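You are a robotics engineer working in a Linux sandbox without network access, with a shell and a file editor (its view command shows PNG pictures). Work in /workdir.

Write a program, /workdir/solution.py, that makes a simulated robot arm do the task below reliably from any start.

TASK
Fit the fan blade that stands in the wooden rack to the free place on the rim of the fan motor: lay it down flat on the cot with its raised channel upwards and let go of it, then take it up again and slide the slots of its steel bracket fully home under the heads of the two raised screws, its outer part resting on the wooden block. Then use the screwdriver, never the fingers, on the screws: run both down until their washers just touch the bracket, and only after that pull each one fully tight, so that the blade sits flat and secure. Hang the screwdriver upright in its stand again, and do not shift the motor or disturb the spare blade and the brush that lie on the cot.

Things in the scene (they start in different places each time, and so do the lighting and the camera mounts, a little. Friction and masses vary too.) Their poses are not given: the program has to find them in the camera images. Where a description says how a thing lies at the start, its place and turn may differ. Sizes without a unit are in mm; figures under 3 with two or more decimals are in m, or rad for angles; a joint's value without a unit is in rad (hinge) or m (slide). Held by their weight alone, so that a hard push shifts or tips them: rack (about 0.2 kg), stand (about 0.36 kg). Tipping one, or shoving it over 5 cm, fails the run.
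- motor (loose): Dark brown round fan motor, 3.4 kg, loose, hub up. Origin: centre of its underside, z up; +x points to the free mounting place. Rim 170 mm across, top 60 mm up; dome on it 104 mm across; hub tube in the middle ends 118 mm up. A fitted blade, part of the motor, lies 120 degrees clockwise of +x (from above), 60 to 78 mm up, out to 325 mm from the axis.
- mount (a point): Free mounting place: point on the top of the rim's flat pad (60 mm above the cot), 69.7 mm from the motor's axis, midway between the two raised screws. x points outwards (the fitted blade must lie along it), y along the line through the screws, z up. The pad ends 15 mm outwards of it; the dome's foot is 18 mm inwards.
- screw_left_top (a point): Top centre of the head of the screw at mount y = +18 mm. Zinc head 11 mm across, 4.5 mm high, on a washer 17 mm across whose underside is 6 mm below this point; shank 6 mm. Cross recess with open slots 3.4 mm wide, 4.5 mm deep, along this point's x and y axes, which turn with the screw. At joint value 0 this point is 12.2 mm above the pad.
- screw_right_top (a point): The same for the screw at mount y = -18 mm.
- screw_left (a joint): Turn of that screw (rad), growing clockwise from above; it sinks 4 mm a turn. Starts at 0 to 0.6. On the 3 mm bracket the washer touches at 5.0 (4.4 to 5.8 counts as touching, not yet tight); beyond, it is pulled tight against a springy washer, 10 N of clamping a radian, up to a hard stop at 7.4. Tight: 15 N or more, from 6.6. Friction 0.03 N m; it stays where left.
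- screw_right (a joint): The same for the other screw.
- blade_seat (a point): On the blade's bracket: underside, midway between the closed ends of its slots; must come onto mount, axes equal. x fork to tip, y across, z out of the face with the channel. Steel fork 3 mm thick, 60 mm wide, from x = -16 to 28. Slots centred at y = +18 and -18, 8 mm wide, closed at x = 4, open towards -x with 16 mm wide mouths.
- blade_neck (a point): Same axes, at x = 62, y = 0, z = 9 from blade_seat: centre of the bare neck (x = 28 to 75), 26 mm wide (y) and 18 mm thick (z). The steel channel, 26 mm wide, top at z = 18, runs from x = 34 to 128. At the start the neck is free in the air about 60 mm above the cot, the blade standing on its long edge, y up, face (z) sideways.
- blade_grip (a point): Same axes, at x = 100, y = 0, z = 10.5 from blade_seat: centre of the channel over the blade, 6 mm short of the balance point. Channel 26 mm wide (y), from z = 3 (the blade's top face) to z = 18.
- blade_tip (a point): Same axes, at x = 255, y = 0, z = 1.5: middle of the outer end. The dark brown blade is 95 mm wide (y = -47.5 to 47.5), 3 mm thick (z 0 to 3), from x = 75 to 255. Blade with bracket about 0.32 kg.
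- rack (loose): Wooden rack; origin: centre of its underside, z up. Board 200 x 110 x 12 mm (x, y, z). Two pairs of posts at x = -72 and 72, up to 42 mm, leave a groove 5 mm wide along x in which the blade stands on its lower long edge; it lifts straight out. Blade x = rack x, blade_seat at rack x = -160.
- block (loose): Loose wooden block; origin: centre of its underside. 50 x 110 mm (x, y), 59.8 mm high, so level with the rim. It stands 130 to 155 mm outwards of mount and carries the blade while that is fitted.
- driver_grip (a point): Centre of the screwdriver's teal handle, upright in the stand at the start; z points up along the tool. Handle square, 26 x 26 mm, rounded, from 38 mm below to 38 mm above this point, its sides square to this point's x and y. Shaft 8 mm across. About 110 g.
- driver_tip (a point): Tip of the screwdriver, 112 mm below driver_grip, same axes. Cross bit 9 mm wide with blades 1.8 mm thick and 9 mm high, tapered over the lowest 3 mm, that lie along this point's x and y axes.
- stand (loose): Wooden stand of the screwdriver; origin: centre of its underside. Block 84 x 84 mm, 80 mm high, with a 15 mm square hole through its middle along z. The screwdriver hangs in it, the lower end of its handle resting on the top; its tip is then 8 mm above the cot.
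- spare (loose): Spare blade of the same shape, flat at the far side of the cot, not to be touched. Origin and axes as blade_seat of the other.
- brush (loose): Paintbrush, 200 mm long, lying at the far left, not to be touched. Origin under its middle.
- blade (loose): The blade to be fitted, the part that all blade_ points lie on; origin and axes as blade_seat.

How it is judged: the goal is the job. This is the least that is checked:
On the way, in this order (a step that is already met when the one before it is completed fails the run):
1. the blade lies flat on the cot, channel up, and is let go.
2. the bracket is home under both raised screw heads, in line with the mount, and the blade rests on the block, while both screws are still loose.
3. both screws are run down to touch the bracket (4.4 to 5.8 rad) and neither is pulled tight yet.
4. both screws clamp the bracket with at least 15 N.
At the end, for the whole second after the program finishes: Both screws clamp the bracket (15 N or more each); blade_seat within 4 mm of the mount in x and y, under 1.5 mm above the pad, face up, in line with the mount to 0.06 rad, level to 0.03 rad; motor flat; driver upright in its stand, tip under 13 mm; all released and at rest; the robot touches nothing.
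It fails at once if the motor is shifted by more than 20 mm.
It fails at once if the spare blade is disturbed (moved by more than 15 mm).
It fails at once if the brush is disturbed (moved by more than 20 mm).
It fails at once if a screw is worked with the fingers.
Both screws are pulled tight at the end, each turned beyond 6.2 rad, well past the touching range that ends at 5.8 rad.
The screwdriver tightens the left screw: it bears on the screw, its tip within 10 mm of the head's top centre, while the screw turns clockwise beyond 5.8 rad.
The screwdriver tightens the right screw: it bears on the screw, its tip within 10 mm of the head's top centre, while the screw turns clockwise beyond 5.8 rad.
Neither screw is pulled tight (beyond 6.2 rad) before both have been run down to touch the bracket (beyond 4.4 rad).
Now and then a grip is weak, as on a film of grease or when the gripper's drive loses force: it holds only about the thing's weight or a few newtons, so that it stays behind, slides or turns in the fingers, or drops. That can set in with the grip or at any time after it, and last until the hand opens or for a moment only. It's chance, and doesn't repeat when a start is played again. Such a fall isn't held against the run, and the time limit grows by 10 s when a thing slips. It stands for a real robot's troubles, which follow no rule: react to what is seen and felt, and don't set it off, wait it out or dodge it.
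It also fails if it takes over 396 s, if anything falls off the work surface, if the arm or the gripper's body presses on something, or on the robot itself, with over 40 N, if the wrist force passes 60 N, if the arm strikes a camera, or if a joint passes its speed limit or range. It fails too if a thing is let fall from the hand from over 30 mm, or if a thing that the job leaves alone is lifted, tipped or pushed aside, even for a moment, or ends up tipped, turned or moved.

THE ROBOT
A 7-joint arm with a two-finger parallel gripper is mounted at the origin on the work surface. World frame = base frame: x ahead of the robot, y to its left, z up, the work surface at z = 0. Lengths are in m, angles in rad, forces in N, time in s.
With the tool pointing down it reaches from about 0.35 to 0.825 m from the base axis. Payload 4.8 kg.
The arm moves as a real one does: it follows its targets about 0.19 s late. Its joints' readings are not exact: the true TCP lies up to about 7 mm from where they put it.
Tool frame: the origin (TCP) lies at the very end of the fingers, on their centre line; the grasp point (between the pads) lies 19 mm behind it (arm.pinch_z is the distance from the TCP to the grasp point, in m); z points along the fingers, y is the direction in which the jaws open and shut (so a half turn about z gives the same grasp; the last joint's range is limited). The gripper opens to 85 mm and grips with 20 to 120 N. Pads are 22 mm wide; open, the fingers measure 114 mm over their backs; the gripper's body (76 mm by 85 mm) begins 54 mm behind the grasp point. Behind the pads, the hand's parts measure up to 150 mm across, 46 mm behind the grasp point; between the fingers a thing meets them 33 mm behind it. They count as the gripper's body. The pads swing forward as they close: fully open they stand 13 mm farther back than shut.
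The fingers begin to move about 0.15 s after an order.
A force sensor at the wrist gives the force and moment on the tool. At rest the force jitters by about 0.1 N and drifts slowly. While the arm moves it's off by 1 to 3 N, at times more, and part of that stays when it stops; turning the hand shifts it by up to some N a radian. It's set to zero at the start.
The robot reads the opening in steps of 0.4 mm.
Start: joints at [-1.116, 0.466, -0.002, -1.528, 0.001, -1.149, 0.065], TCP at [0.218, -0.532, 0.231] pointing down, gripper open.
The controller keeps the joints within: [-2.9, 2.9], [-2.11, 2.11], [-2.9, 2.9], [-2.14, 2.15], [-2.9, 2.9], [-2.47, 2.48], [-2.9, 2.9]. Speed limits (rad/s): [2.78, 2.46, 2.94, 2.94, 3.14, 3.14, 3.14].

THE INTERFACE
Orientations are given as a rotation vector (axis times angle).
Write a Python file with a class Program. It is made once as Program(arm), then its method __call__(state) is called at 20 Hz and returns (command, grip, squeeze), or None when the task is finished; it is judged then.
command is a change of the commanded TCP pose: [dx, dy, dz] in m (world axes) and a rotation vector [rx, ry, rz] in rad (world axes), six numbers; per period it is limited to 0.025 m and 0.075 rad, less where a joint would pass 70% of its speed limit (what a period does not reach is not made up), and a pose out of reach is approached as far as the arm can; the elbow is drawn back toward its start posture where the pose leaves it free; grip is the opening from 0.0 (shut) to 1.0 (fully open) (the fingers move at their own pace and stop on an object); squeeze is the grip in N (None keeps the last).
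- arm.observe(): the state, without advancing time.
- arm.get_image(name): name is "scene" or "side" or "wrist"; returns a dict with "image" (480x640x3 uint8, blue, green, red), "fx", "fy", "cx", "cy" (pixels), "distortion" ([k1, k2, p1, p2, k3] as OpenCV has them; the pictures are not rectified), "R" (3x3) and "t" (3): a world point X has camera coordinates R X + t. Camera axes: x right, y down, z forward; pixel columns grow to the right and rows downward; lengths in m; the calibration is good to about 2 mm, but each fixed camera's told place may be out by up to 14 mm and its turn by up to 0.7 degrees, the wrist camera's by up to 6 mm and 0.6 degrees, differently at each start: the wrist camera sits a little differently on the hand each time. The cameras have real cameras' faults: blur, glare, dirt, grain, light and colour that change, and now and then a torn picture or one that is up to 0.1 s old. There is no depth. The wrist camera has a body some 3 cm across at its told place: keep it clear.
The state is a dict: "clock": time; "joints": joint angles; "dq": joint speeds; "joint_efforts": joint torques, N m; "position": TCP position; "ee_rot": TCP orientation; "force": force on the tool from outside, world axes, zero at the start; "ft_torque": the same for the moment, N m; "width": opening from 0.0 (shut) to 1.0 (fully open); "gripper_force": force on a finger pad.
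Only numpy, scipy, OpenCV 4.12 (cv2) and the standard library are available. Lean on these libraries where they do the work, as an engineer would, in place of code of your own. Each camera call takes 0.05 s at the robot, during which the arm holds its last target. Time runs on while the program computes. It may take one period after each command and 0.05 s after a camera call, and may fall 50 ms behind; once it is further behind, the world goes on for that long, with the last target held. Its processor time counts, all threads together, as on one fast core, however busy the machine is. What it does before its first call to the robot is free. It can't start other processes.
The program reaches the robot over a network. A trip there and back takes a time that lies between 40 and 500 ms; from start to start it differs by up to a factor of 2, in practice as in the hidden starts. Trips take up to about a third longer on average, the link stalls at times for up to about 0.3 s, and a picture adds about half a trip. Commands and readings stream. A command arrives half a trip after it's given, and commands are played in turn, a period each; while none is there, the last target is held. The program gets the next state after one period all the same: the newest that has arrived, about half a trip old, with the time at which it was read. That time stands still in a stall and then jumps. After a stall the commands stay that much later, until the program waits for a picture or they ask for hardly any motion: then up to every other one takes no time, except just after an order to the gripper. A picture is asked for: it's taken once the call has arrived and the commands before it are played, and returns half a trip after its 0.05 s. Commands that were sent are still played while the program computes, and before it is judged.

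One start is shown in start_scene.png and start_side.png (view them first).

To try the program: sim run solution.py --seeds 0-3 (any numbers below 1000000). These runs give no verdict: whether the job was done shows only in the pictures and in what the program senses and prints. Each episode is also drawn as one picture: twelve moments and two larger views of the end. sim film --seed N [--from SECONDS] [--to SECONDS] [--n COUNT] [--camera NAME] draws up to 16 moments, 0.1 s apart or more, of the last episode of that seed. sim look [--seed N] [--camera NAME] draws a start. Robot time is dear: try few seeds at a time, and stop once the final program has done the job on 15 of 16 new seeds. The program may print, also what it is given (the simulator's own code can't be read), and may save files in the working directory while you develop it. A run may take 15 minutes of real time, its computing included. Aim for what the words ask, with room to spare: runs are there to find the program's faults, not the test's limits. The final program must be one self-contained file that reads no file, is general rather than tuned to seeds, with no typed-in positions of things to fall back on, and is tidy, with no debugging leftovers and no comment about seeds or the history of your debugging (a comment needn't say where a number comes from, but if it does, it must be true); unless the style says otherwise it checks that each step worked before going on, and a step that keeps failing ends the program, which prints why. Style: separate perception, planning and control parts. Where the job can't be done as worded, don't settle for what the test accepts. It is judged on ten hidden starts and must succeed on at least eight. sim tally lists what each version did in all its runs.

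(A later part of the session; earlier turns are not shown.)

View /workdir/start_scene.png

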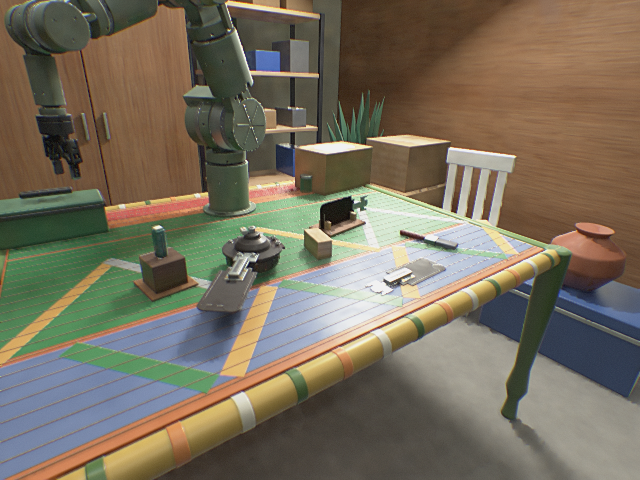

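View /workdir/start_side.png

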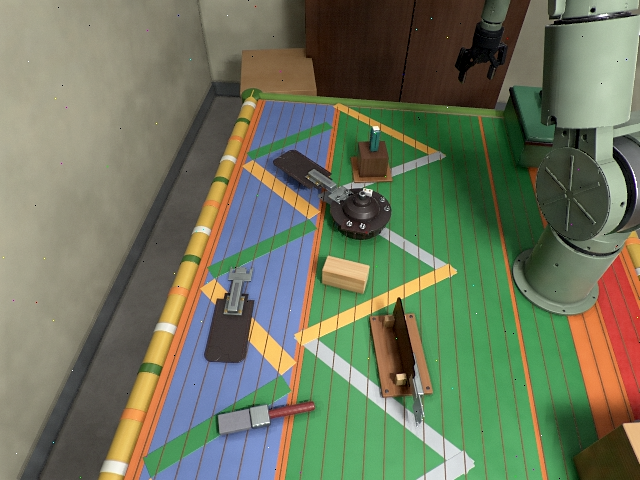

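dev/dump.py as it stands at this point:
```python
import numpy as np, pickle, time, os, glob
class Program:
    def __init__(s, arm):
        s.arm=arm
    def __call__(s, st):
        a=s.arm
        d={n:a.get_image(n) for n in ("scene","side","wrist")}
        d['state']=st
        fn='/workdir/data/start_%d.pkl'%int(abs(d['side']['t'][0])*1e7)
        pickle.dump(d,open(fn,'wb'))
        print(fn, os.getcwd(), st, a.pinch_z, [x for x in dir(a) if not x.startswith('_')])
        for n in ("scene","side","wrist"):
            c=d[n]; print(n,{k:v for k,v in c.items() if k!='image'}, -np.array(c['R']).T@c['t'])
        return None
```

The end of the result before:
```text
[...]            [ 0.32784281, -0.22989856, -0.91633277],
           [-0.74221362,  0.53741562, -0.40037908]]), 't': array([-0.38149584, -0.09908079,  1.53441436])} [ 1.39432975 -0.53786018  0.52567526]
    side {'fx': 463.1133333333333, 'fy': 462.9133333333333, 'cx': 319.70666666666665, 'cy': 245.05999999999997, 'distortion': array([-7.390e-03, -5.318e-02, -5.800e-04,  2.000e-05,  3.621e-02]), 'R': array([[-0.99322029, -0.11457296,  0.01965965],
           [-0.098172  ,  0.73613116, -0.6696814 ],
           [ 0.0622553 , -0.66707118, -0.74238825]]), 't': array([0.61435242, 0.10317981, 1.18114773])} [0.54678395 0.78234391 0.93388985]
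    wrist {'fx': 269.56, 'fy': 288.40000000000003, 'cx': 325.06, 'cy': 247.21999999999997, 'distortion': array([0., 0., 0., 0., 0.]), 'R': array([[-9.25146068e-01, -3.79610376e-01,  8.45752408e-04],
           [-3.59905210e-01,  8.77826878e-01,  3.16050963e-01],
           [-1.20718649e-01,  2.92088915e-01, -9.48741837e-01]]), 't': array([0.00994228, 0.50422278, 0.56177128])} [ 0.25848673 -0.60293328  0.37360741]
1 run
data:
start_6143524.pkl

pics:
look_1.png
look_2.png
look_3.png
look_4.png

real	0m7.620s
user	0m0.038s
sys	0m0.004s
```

```bash
cd /workdir; mv data/start_6143524.pkl data/s0.pkl; sed -i '/print(fn, os/,/c=d\[n\]/d' dev/dump.py; sed -i "s/        return None/        print(fn); return None/" dev/dump.py; time sim run dev/dump.py --seeds 1-15 > /tmp/o.txt; python3 - <<'E'
import re,os
t=open('/tmp/o.txt').read()
for s,f in re.findall(r'seed (\d+):.*?(/workdir/data/start_\d+.pkl)',t,re.S): os.rename(f,f'/workdir/data/s{s}.pkl')
import pickle,cv2,numpy as np
ims=[pickle.load(open(f'/workdir/data/s{s}.pkl','rb')) for s in range(16)]
# ortho
def ortho(c,z=0.03,x0=0.1,x1=0.95,y0=-0.55,y1=0.6,r=0.0025):
    X,Y=np.meshgrid(np.arange(x1,x0,-r),np.arange(y1,y0,-r),indexing='ij')
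    P=np.stack([X,Y,np.full_like(X,z)],-1).reshape(-1,3)
    K=np.array([[c['fx'],0,c['cx']],[0,c['fy'],c['cy']],[0,0,1]])
    uv=cv2.projectPoints(P,cv2.Rodrigues(c['R'])[0],c['t'],K,c['distortion'])[0].reshape(*X.shape,2).astype('f4')
    return cv2.remap(c['image'],uv,None,1)
o=[ortho(d['side']) for d in ims]
cv2.imwrite('/workdir/pics/a.png',np.vstack([np.hstack(o[i*4:i*4+4]) for i in range(4)]))
E
head /tmp/o.txt; ls pics
```

View /workdir/pics/a.png

```text
seed 1: ran (2.8 s)
  peaks (forces smoothed over 0.04 s; joint_speed as a share of its limit): {'wrist_N': 0.03, 'joint_speed': 0.0}
  printed:
    /workdir/data/start_6157867.pkl
seed 2: ran (3.42 s)
  peaks (forces smoothed over 0.04 s; joint_speed as a share of its limit): {'wrist_N': 0.03, 'joint_speed': 0.0}
  printed:
    /workdir/data/start_6426473.pkl
seed 3: ran (2.62 s)
  peaks (forces smoothed over 0.04 s; joint_speed as a share of its limit): {'wrist_N': 0.03, 'joint_speed': 0.0}
a.png
look_1.png
look_2.png
look_3.png
look_4.png

real	0m39.904s
user	0m0.017s
sys	0m0.027s
```

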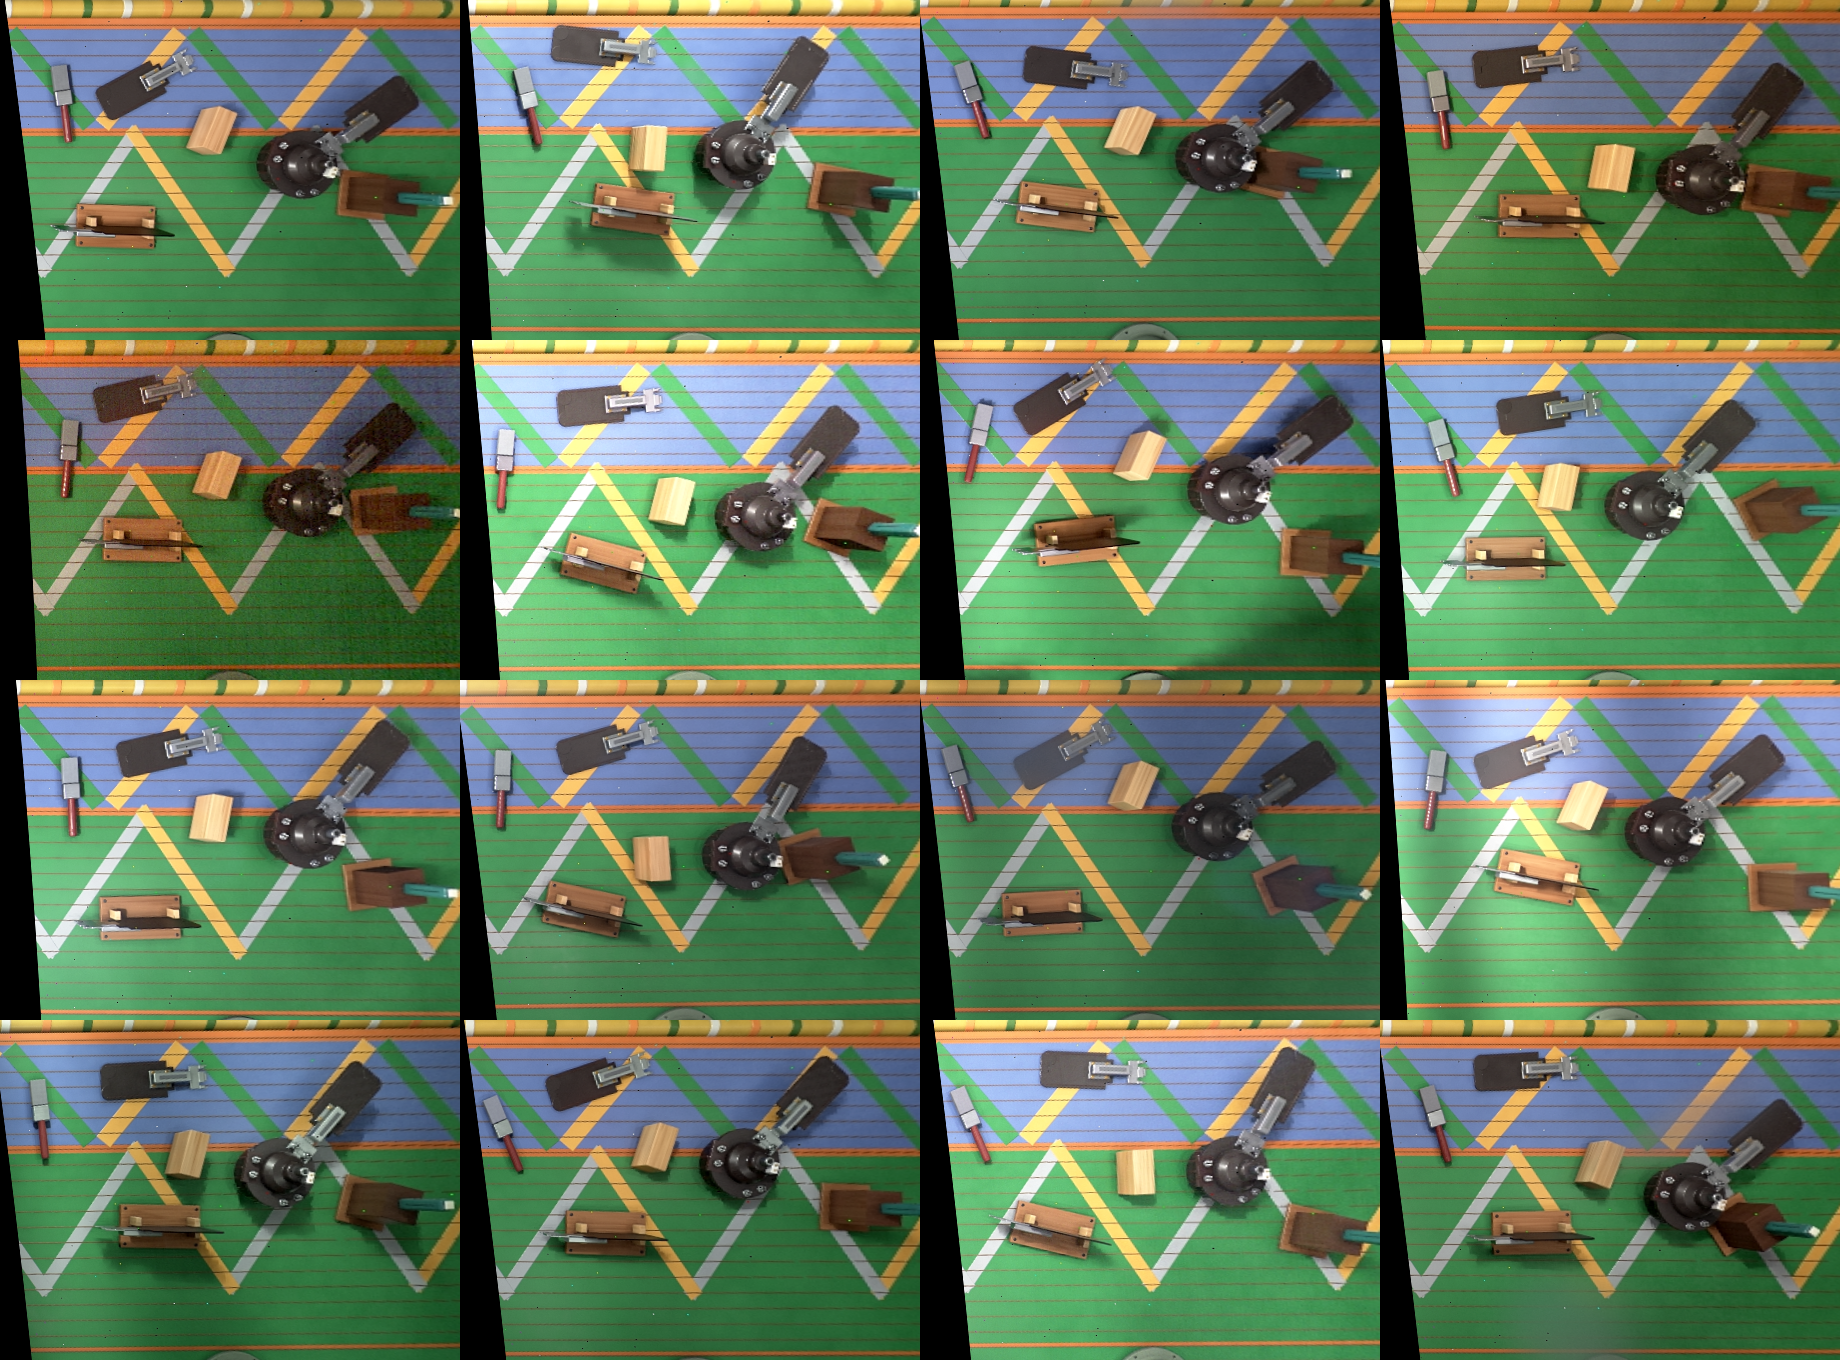

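```bash
cd /workdir; cat > dev/ex1.py <<'E'
import numpy as np, pickle
from scipy.spatial.transform import Rotation as Ro
def down(yaw): return Ro.from_euler('z',yaw)*Ro.from_euler('x',np.pi)
class Program:
    def __init__(s, arm):
        s.arm=arm; s.g=None; s.log=[]; s.ims=[]; s.grip=1.0
    def __call__(s, st):
        s.st=st
        if s.g is None:
            s.p=st['position'].copy(); s.R=Ro.from_rotvec(st['ee_rot']); s.g=s.run()
        try: c=next(s.g)
        except StopIteration:
            pickle.dump((s.log,s.ims),open('/workdir/data/ex1.pkl','wb')); return None
        s.p=s.p+c[:3]; s.R=Ro.from_rotvec(c[3:])*s.R
        s.log.append((st,s.p.copy(),s.R.as_rotvec()))
        return c,s.grip,40
    def move(s,p,R,v=0.25,w=0.7):
        d=np.array(p)-s.p; r=(R*s.R.inv()).as_rotvec()
        n=int(max(np.linalg.norm(d)/v,np.linalg.norm(r)/w,0.4)*20*1.5)
        u=np.linspace(0,1,n+1); u=np.diff(u*u*(3-2*u))
        for k in u: yield np.r_[d,r]*k
        for i in range(16): yield np.zeros(6)
        print(round(s.st['clock'],2),np.round((s.st['position']-s.p)*1e3,2),np.round((Ro.from_rotvec(s.st['ee_rot'])*s.R.inv()).as_rotvec(),4),np.round(s.st['joints'],2),np.round(s.st['force'],2))
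    def snap(s,n='wrist'):
        s.ims.append((s.arm.get_image(n),s.st))
    def run(s):
        yield from s.move([.4,-.35,.33],down(-.6)); s.snap()
        yield from s.move([.55,0,.36],down(0)); s.snap()
        yield from s.move([.47,-.30,.22],down(0)); s.snap()
        yield from s.move([.55,-.07,.2],down(0)); s.snap()
        yield from s.move([.56,-.04,.11],down(1.2)); s.snap()
        yield from s.move([.56,-.04,.14],down(-1.9)); s.snap()
        s.grip=0.
        yield from s.move([.72,.2,.1],down(0)); s.snap()
        s.grip=.5
        yield from s.move([.36,.36,.2],down(1.57)); s.snap()
        yield from s.move([.30,.40,.16],Ro.from_euler('y',-.9)*down(1.57)); s.snap(); s.snap('scene'); s.snap('side')
E
time sim run dev/ex1.py --seeds 0-0; python3 - <<'E'
import pickle,cv2,numpy as np
log,ims=pickle.load(open('/workdir/data/ex1.pkl','rb'))
o=[i[0]['image'] for i in ims]; o+=[o[0]*0]
cv2.imwrite('/workdir/pics/a.png',np.vstack([np.hstack(o[i*3:i*3+3]) for i in range(4)]))
E
```

View /workdir/pics/a.png

```text
seed 0: ran (42.04 s)
  peaks (forces smoothed over 0.04 s; joint_speed as a share of its limit): {'wrist_N': 0.87, 'joint_speed': 0.59}
  printed:
    2.22 [ 0.29 -0.66  1.21] [-0.0031 -0.0008  0.0023] [-0.75  0.27  0.13 -1.53 -0.04 -1.33 -0.02] [-1.35 -0.04 -0.3 ]
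    5.92 [ 0.09 -1.16  1.39] [-0.0021 -0.0027 -0.002 ] [-0.11  0.28  0.24 -1.45 -0.07 -1.42  0.13] [-1.24 -0.65  0.32]
    9.43 [-0.04  0.43  0.51] [ 0.0004 -0.0006  0.0007] [-0.48  0.45 -0.03 -1.59  0.01 -1.11 -0.51] [-1.47 -0.43  0.08]
    12.32 [ 0.11  0.88 -0.03] [ 0.002  -0.0006  0.002 ] [-0.08  0.45  0.02 -1.64 -0.01 -1.05 -0.05] [-1.52 -0.26 -0.27]
    16.33 [-1.34 -2.45  0.21] [-0.0028  0.0019  0.0024] [-0.11  0.55  0.14 -1.74 -0.1  -0.86 -1.13] [-1.59 -2.39  0.26]
    24.4 [-0.5  -0.28  0.48] [-0.0009  0.0028  0.0004] [ 0.17  0.62 -0.26 -1.58  0.18 -0.96  1.75] [ 1.01 -0.61 -0.01]
    30.07 [ 1.01 -0.32  1.09] [-0.0033 -0.0042  0.0035] [ 0.17  0.88  0.31 -1.14 -0.26 -1.16  0.47] [-1.2  -0.79  0.27]
    35.01 [-0.9  -2.26 -0.07] [-0.0006  0.0012 -0.0014] [ 0.68  0.32  0.22 -1.83 -0.08 -1.   -0.63] [-0.88 -2.5  -0.36]
    38.6 [ 0.29 -1.04  1.08] [ 0.0022  0.0018 -0.0004] [ 2.21  0.99 -0.85 -2.13 -0.67 -0.36  0.7 ] [-0.86 -2.39 -0.77]
seed 0 drawn, picture: /workdir/pics/film_17_0.png
1 run

real	1m19.984s
user	0m0.022s
sys	0m0.022s
```

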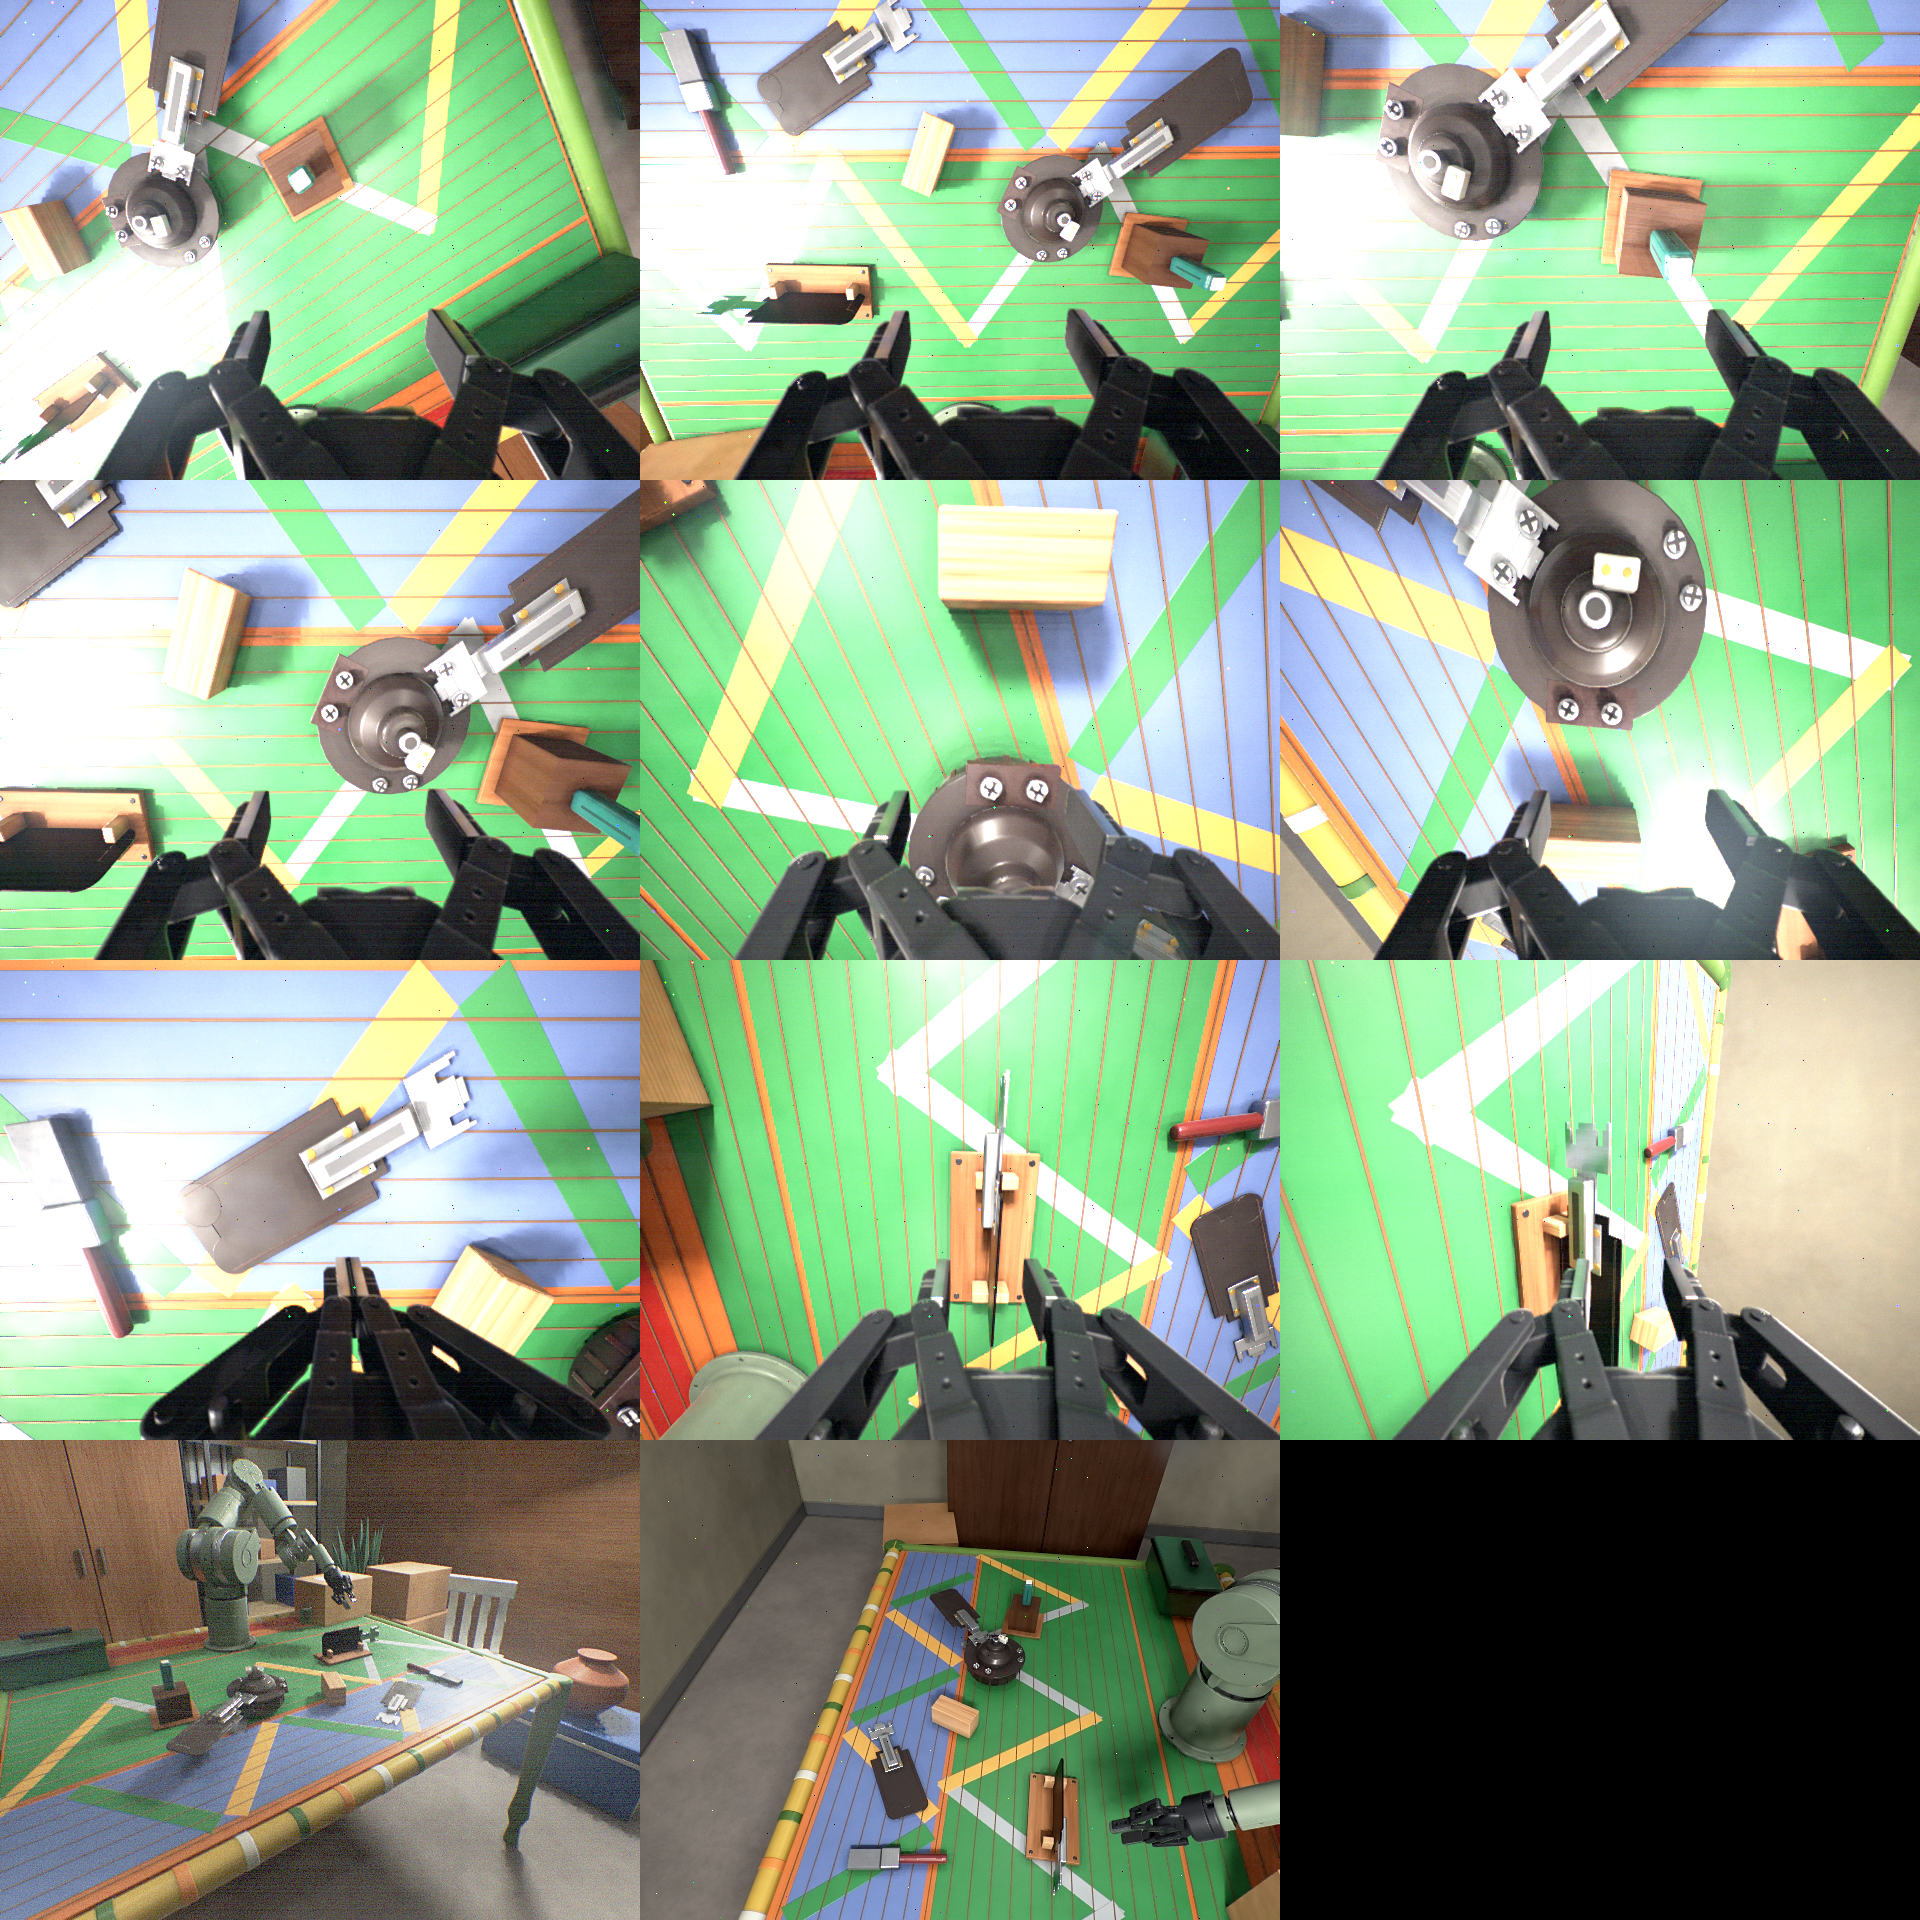

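```bash
cd /workdir; cat > dev/kin.py <<'E'
import pickle,numpy as np
from scipy.spatial.transform import Rotation as Ro
from scipy.optimize import least_squares
np.set_printoptions(precision=4,suppress=True,linewidth=170)
log,ims=pickle.load(open('/workdir/data/ex1.pkl','rb'))
Q=np.array([l[0]['joints'] for l in log])[::5];P=np.array([l[0]['position'] for l in log])[::5];R=Ro.from_rotvec([l[0]['ee_rot'] for l in log][::5])
ax=np.array([[0,0,1],[0,1,0],[0,0,1],[0,-1,0],[0,0,1],[0,-1,0],[0,0,1.]])
def fk(x,Q):
    r=Ro.identity(len(Q)); p=np.zeros((len(Q),3)); o=x[:24].reshape(8,3)
    for i in range(7):
        p=p+r.apply(o[i]); r=r*Ro.from_rotvec(np.outer(Q[:,i],ax[i]))
    return p+r.apply(o[7]), r*Ro.from_rotvec(x[24:])
def res(x):
    p,r=fk(x,Q); o=x[:24].reshape(8,3); return np.r_[(p-P).ravel(),(r*R.inv()).as_rotvec().ravel()*.3,1e-4*x[:24],1e-2*o[[0,2,4,6],2]]
s=least_squares(res,np.r_[np.zeros(24),0,0,3.]); print(s.x[:24].reshape(8,3),s.x[24:],np.abs(s.fun).max())
for st,p,r in log[150:310:3]: print(round(st['clock'],2),p,(st['position']-p)*1e3,st['force'],st['ft_torque'])
for c,st in ims[:9]:
    Rt=Ro.from_rotvec(st['ee_rot']).as_matrix(); print(Rt.T@(-c['R'].T@c['t']-st['position']),Ro.from_matrix(Rt.T@c['R'].T).as_rotvec(),st['width'],st['gripper_force'])
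for k in range(16):
    d=pickle.load(open(f'/workdir/data/s{k}.pkl','rb')); c=d['wrist'];st=d['state']
    Rt=Ro.from_rotvec(st['ee_rot']).as_matrix(); print(Rt.T@(-c['R'].T@c['t']-st['position']),Ro.from_matrix(Rt.T@c['R'].T).as_rotvec(),c['fx'],c['fy'],c['cx'],c['cy'],c['distortion'][0],st['joints'])
E
python3 dev/kin.py; python3 - <<'E'
import pickle,cv2,numpy as np
o=[pickle.load(open(f'/workdir/data/s{s}.pkl','rb'))['wrist']['image'] for s in range(16)]
cv2.imwrite('/workdir/pics/a.png',cv2.resize(np.vstack([np.hstack(o[i*4:i*4+4]) for i in range(4)]),None,fx=.75,fy=.75,interpolation=cv2.INTER_AREA))
E
```

View /workdir/pics/a.png

View /workdir/pics/film_17_0.png

```text
[[ 0.      0.      0.    ]
 [ 0.      0.0548  0.347 ]
 [-0.      0.0548  0.    ]
 [ 0.     -0.0416  0.4634]
 [-0.     -0.0416  0.    ]
 [ 0.     -0.0319  0.4011]
 [ 0.     -0.0319  0.    ]
 [-0.     -0.      0.3656]] [ 0.     -0.      3.1416] 4.6337366292136515e-05
8.61 [ 0.47 -0.3   0.22] [20.6131 76.0369 36.8872] [-1.6827 -1.6149 -0.9824] [-0.0305  0.0662  0.0135]
8.72 [ 0.47 -0.3   0.22] [14.4994 54.2622 26.3535] [-0.6708 -0.6662  0.5238] [-0.0329  0.0673  0.0234]
8.92 [ 0.47 -0.3   0.22] [ 4.5862 25.7116 10.7244] [-2.009  -0.8993  0.3413] [-0.0343  0.0566  0.017 ]
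9.07 [ 0.47 -0.3   0.22] [-1.5869 10.5305  1.3754] [-2.0401 -1.1596 -0.1686] [-0.0413  0.061   0.008 ]
9.23 [ 0.47 -0.3   0.22] [-1.5457  2.2995 -0.5076] [-1.7737 -0.7509 -0.249 ] [-0.0289  0.0635  0.0187]
9.38 [ 0.47 -0.3   0.22] [-0.1777  0.5231  0.4494] [-1.2583 -0.42    0.0828] [-0.0137  0.0373  0.0109]
10.17 [ 0.4724 -0.2931  0.2194] [-2.5889 -7.5748  1.3481] [-1.8011 -0.6638  0.1405] [-0.0215  0.0484  0.0085]
10.3 [ 0.4789 -0.2745  0.2178] [ -9.0494 -26.1736   2.9704] [-1.5514 -0.7988  0.1862] [-0.0155  0.0577  0.0109]
10.42 [ 0.4883 -0.2473  0.2154] [-18.5342 -53.4247   5.3385] [-1.6811 -0.7587  0.2472] [-0.0227  0.0594  0.0181]
10.6 [ 0.4998 -0.2144  0.2126] [-29.9546 -86.2637   8.1902] [-1.2743 -0.5996  0.3474] [-0.0131  0.0613  0.0183]
10.75 [ 0.5121 -0.1791  0.2095] [ -39.2642 -119.4195   11.2692] [-2.3854 -1.6335  0.4486] [-0.067   0.1076  0.0116]
10.91 [ 0.5242 -0.1442  0.2064] [ -43.162  -135.4627   11.8395] [-0.5573 -1.6311 -0.2372] [-0.0496  0.0615  0.0184]
11.07 [ 0.5351 -0.1129  0.2037] [ -44.8656 -134.122    11.7543] [-1.8799 -0.6607 -0.9401] [-0.0295  0.0745 -0.0137]
11.22 [ 0.5437 -0.0882  0.2016] [ -41.3689 -125.7158   12.2777] [-1.4651 -0.2517  0.0924] [-0.034   0.0599  0.0169]
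11.34 [ 0.5489 -0.0731  0.2003] [ -37.4763 -113.9216   11.3345] [-1.5953  0.2662 -0.4002] [0.0223 0.0614 0.0187]
11.51 [ 0.55 -0.07  0.2 ] [-27.7439 -85.0943   9.421 ] [-1.4929 -0.9064 -1.1283] [-0.0408  0.0656  0.0062]
11.67 [ 0.55 -0.07  0.2 ] [-16.6905 -52.6291   8.8575] [-1.5235 -1.2093  0.557 ] [-0.0108  0.0494  0.0147]
11.82 [ 0.55 -0.07  0.2 ] [-10.1558 -24.789    5.7404] [-1.8999 -0.783   0.0878] [0.0206 0.0472 0.0038]
11.96 [ 0.55 -0.07  0.2 ] [-6.6347 -7.7139  1.7046] [-0.9508 -0.2776 -0.525 ] [0.0233 0.0487 0.0224]
12.1 [ 0.55 -0.07  0.2 ] [-1.9099 -1.0494  0.1947] [-1.424  -0.4619 -0.3313] [0.0045 0.0423 0.0103]
12.27 [ 0.55 -0.07  0.2 ] [-0.1388  0.5758 -0.1609] [-1.8227 -0.7166 -0.1242] [-0.0241  0.0596  0.0214]
13.07 [ 0.5501 -0.0697  0.1991] [ 0.275  -1.3502  1.4281] [-1.1051 -0.2658  0.0318] [-0.0089  0.0589  0.0212]
13.22 [ 0.5504 -0.0689  0.1966] [-0.0196 -1.9147  3.9267] [-1.4454 -0.5275  0.143 ] [-0.0246  0.0417  0.0118]
13.39 [ 0.5508 -0.0675  0.1926] [-0.4711 -3.0734  7.8766] [-1.2438 -0.5724  0.1312] [-0.0075  0.0698  0.0142]
13.53 [ 0.5514 -0.0658  0.1874] [-1.0581 -4.7566 13.0522] [-1.4228 -0.406  -0.0959] [-0.0112  0.05    0.0065]
13.66 [ 0.5521 -0.0637  0.1812] [-1.7755 -6.8551 19.2308] [-1.3706 -0.7796 -0.0123] [-0.0267  0.0533  0.0207]
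13.83 [ 0.5529 -0.0614  0.1743] [-1.6942 -9.2088 25.941 ] [-2.1017 -0.8975  0.0455] [-0.0167  0.0496  0.0131]
13.98 [ 0.5537 -0.0589  0.1668] [ 1.0681 -8.4691 31.3007] [-1.8469 -0.7428  1.1496] [-0.0259  0.0473  0.0143]
14.09 [ 0.5546 -0.0563  0.159 ] [ 0.8601 -6.6908 35.2483] [-2.2251 -0.1599  0.3816] [-0.0106  0.0704  0.0114]
14.28 [ 0.5554 -0.0537  0.151 ] [ 0.4175 -7.0531 35.7939] [-1.6609 -0.9005  0.0162] [-0.0117  0.0793  0.0057]
14.39 [ 0.5563 -0.0511  0.1432] [ 0.1401 -8.1312 39.0071] [-1.6208 -1.2684  0.0795] [-0.0339  0.0566  0.0043]
14.57 [ 0.5571 -0.0486  0.1357] [ 0.2706 -7.7504 37.7539] [-1.7612 -1.3876  0.2002] [-0.0433  0.0767  0.0234]
14.72 [ 0.5579 -0.0463  0.1288] [ 0.3192 -7.5392 36.9901] [-1.961  -1.8318  0.2354] [-0.049   0.0811  0.0017]
14.83 [ 0.5586 -0.0442  0.1226] [ 0.2335 -7.7251 37.4486] [-2.4681 -1.3178 -0.3773] [-0.047   0.0669  0.0178]
15.02 [ 0.5592 -0.0425  0.1174] [ 0.6765 -6.2684 32.9309] [-2.3106 -2.1422 -0.6542] [-0.0503  0.0693  0.0225]
15.18 [ 0.5596 -0.0411  0.1134] [ 1.0545 -4.927  28.7463] [-1.8124 -1.3088  0.2983] [-0.0686  0.0527  0.0239]
15.29 [ 0.5599 -0.0403  0.1109] [ 1.349  -3.9168 25.5816] [-1.7885 -1.3247 -0.3168] [-0.0584  0.0497  0.0256]
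15.48 [ 0.56 -0.04  0.11] [ 2.1022 -1.4173 17.9448] [-2.1522 -1.9065  0.4445] [-0.0726  0.0758  0.0277]
15.63 [ 0.56 -0.04  0.11] [ 2.6533  0.4403 12.2565] [-1.1111 -2.1298 -0.0739] [-0.0684  0.0447  0.0206]
15.74 [ 0.56 -0.04  0.11] [2.9553 1.3765 8.8312] [-0.8453 -1.9785  0.2327] [-0.0535  0.0688  0.0222]
15.93 [ 0.56 -0.04  0.11] [2.7861 1.0524 4.2334] [-1.2327 -1.8556 -0.5741] [-0.0682  0.0571  0.0236]
16.07 [ 0.56 -0.04  0.11] [1.4832 0.9452 1.4281] [-1.4406 -2.003   0.1043] [-0.0689  0.0511  0.0308]
16.21 [ 0.56 -0.04  0.11] [ 0.2265 -1.3824  0.6942] [-1.519  -2.5492 -0.2742] [-0.0835  0.0692  0.0313]
17.06 [ 0.56 -0.04  0.11] [ 0.3553 -0.3506  0.4188] [-1.4225 -2.0973  0.0008] [-0.0791  0.0534  0.0224]
17.19 [ 0.56   -0.04    0.1101] [ 0.4851 -0.3091  0.3854] [-1.4651 -2.251  -0.0127] [-0.0862  0.0515  0.0343]
17.37 [ 0.56   -0.04    0.1103] [ 0.5462 -0.4268  0.2499] [-1.5813 -2.23   -0.1802] [-0.0812  0.0434  0.0254]
17.52 [ 0.56   -0.04    0.1106] [ 0.5816 -0.5     0.0198] [-1.5698 -2.2371 -0.1178] [-0.0847  0.0481  0.0313]
17.59 [ 0.56   -0.04    0.1109] [ 0.6339 -0.4927 -0.1629] [-1.5082 -1.9828 -0.3903] [-0.099   0.0466  0.0261]
17.79 [ 0.56   -0.04    0.1114] [ 1.0735 -0.5197 -0.2155] [-1.7357 -2.2295 -0.147 ] [-0.058   0.0673  0.0232]
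17.96 [ 0.56   -0.04    0.1119] [ 0.3289 -0.3592 -1.0445] [-1.5895 -1.9108 -0.0373] [-0.0712  0.0461  0.0286]
18.12 [ 0.56   -0.04    0.1124] [ 0.1738 -0.3658 -1.3694] [-1.3342 -1.8977 -0.0545] [-0.0628  0.0497  0.022 ]
18.25 [ 0.56  -0.04   0.113] [ 0.2329 -0.4561 -1.5443] [-2.0752 -2.4627 -0.1412] [-0.0748  0.0521  0.0281]
18.38 [ 0.56   -0.04    0.1137] [ 0.187  -0.3256 -1.8898] [-1.5505 -1.8921  0.3686] [-0.0582  0.0542  0.0219]
18.5 [ 0.56   -0.04    0.1144] [ 0.1583 -0.4459 -2.2   ] [-1.81   -2.3084  0.0952] [-0.0629  0.0624  0.0299]
[ 0.0808 -0.0099 -0.144 ] [-0.2506 -0.2499  1.5577] 1.001838407494145 0.0
[ 0.0815 -0.0108 -0.1422] [-0.2528 -0.2517  1.5538] 1.001838407494145 0.0
[ 0.081  -0.0096 -0.1434] [-0.2515 -0.2496  1.5571] 1.001838407494145 0.0
[ 0.0814 -0.0089 -0.1445] [-0.2538 -0.2456  1.5588] 1.001838407494145 0.0
[ 0.0828 -0.0103 -0.1435] [-0.2488 -0.2471  1.5581] 1.001838407494145 0.0
[ 0.0811 -0.0108 -0.1432] [-0.2506 -0.2522  1.5559] 1.001838407494145 0.0
[ 0.0808 -0.0097 -0.1425] [-0.2515 -0.2554  1.5583] 0.0 0.0
[ 0.0824 -0.01   -0.1433] [-0.2514 -0.2494  1.5546] 0.4988056206088992 0.0
[ 0.0794 -0.0111 -0.1424] [-0.2553 -0.2517  1.5544] 0.4988056206088992 0.0
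[ 0.0812 -0.0106 -0.1431] [-0.2519 -0.2504  1.5558] 269.56 288.40000000000003 325.06 247.21999999999997 0.0 [-1.1156  0.4662 -0.0015 -1.5282  0.0009 -1.1487  0.0646]
[ 0.0812 -0.0106 -0.1431] [-0.2519 -0.2504  1.5559] 269.56 288.40000000000003 325.06 247.21999999999997 0.0 [-1.1156  0.4662 -0.0015 -1.5282  0.0009 -1.1487  0.0646]
[ 0.0812 -0.0105 -0.1431] [-0.2519 -0.2505  1.5559] 269.56 288.40000000000003 325.06 247.21999999999997 0.0 [-1.1156  0.4662 -0.0015 -1.5282  0.0009 -1.1487  0.0646]
[ 0.0812 -0.0106 -0.1431] [-0.2519 -0.2504  1.5558] 269.56 288.40000000000003 325.06 247.21999999999997 0.0 [-1.1156  0.4662 -0.0015 -1.5282  0.0009 -1.1487  0.0646]
[ 0.0812 -0.0106 -0.1431] [-0.2519 -0.2504  1.5559] 269.56 288.40000000000003 325.06 247.21999999999997 0.0 [-1.1156  0.4662 -0.0015 -1.5282  0.0009 -1.1487  0.0646]
[ 0.0812 -0.0106 -0.1431] [-0.2519 -0.2504  1.5559] 269.56 288.40000000000003 325.06 247.21999999999997 0.0 [-1.1156  0.4662 -0.0015 -1.5282  0.0009 -1.1487  0.0646]
[ 0.0812 -0.0106 -0.1431] [-0.2519 -0.2505  1.5558] 269.56 288.40000000000003 325.06 247.21999999999997 0.0 [-1.1156  0.4662 -0.0015 -1.5282  0.0009 -1.1487  0.0646]
[ 0.0812 -0.0106 -0.1432] [-0.2518 -0.2504  1.5558] 269.56 288.40000000000003 325.06 247.21999999999997 0.0 [-1.1156  0.4662 -0.0015 -1.5282  0.0009 -1.1487  0.0646]
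[ 0.0812 -0.0106 -0.1431] [-0.2519 -0.2504  1.5558] 269.56 288.40000000000003 325.06 247.21999999999997 0.0 [-1.1156  0.4662 -0.0015 -1.5282  0.0009 -1.1487  0.0646]
[ 0.0812 -0.0105 -0.1431] [-0.2519 -0.2505  1.5559] 269.56 288.40000000000003 325.06 247.21999999999997 0.0 [-1.1156  0.4662 -0.0015 -1.5282  0.0009 -1.1487  0.0646]
[ 0.0812 -0.0106 -0.1431] [-0.2519 -0.2504  1.5559] 269.56 288.40000000000003 325.06 247.21999999999997 0.0 [-1.1156  0.4662 -0.0015 -1.5282  0.0009 -1.1487  0.0646]
[ 0.0812 -0.0106 -0.1432] [-0.2519 -0.2504  1.5559] 269.56 288.40000000000003 325.06 247.21999999999997 0.0 [-1.1156  0.4662 -0.0015 -1.5282  0.0009 -1.1487  0.0646]
[ 0.0812 -0.0106 -0.1431] [-0.2519 -0.2504  1.5558] 269.56 288.40000000000003 325.06 247.21999999999997 0.0 [-1.1156  0.4662 -0.0015 -1.5282  0.0009 -1.1487  0.0646]
[ 0.0812 -0.0105 -0.1431] [-0.2519 -0.2504  1.5559] 269.56 288.40000000000003 325.06 247.21999999999997 0.0 [-1.1156  0.4662 -0.0015 -1.5282  0.0009 -1.1487  0.0646]
[ 0.0812 -0.0106 -0.1431] [-0.2519 -0.2504  1.5558] 269.56 288.40000000000003 325.06 247.21999999999997 0.0 [-1.1156  0.4662 -0.0015 -1.5282  0.0009 -1.1487  0.0646]
[ 0.0812 -0.0106 -0.1431] [-0.2519 -0.2504  1.5558] 269.56 288.40000000000003 325.06 247.21999999999997 0.0 [-1.1156  0.4662 -0.0015 -1.5282  0.0009 -1.1487  0.0646]
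```

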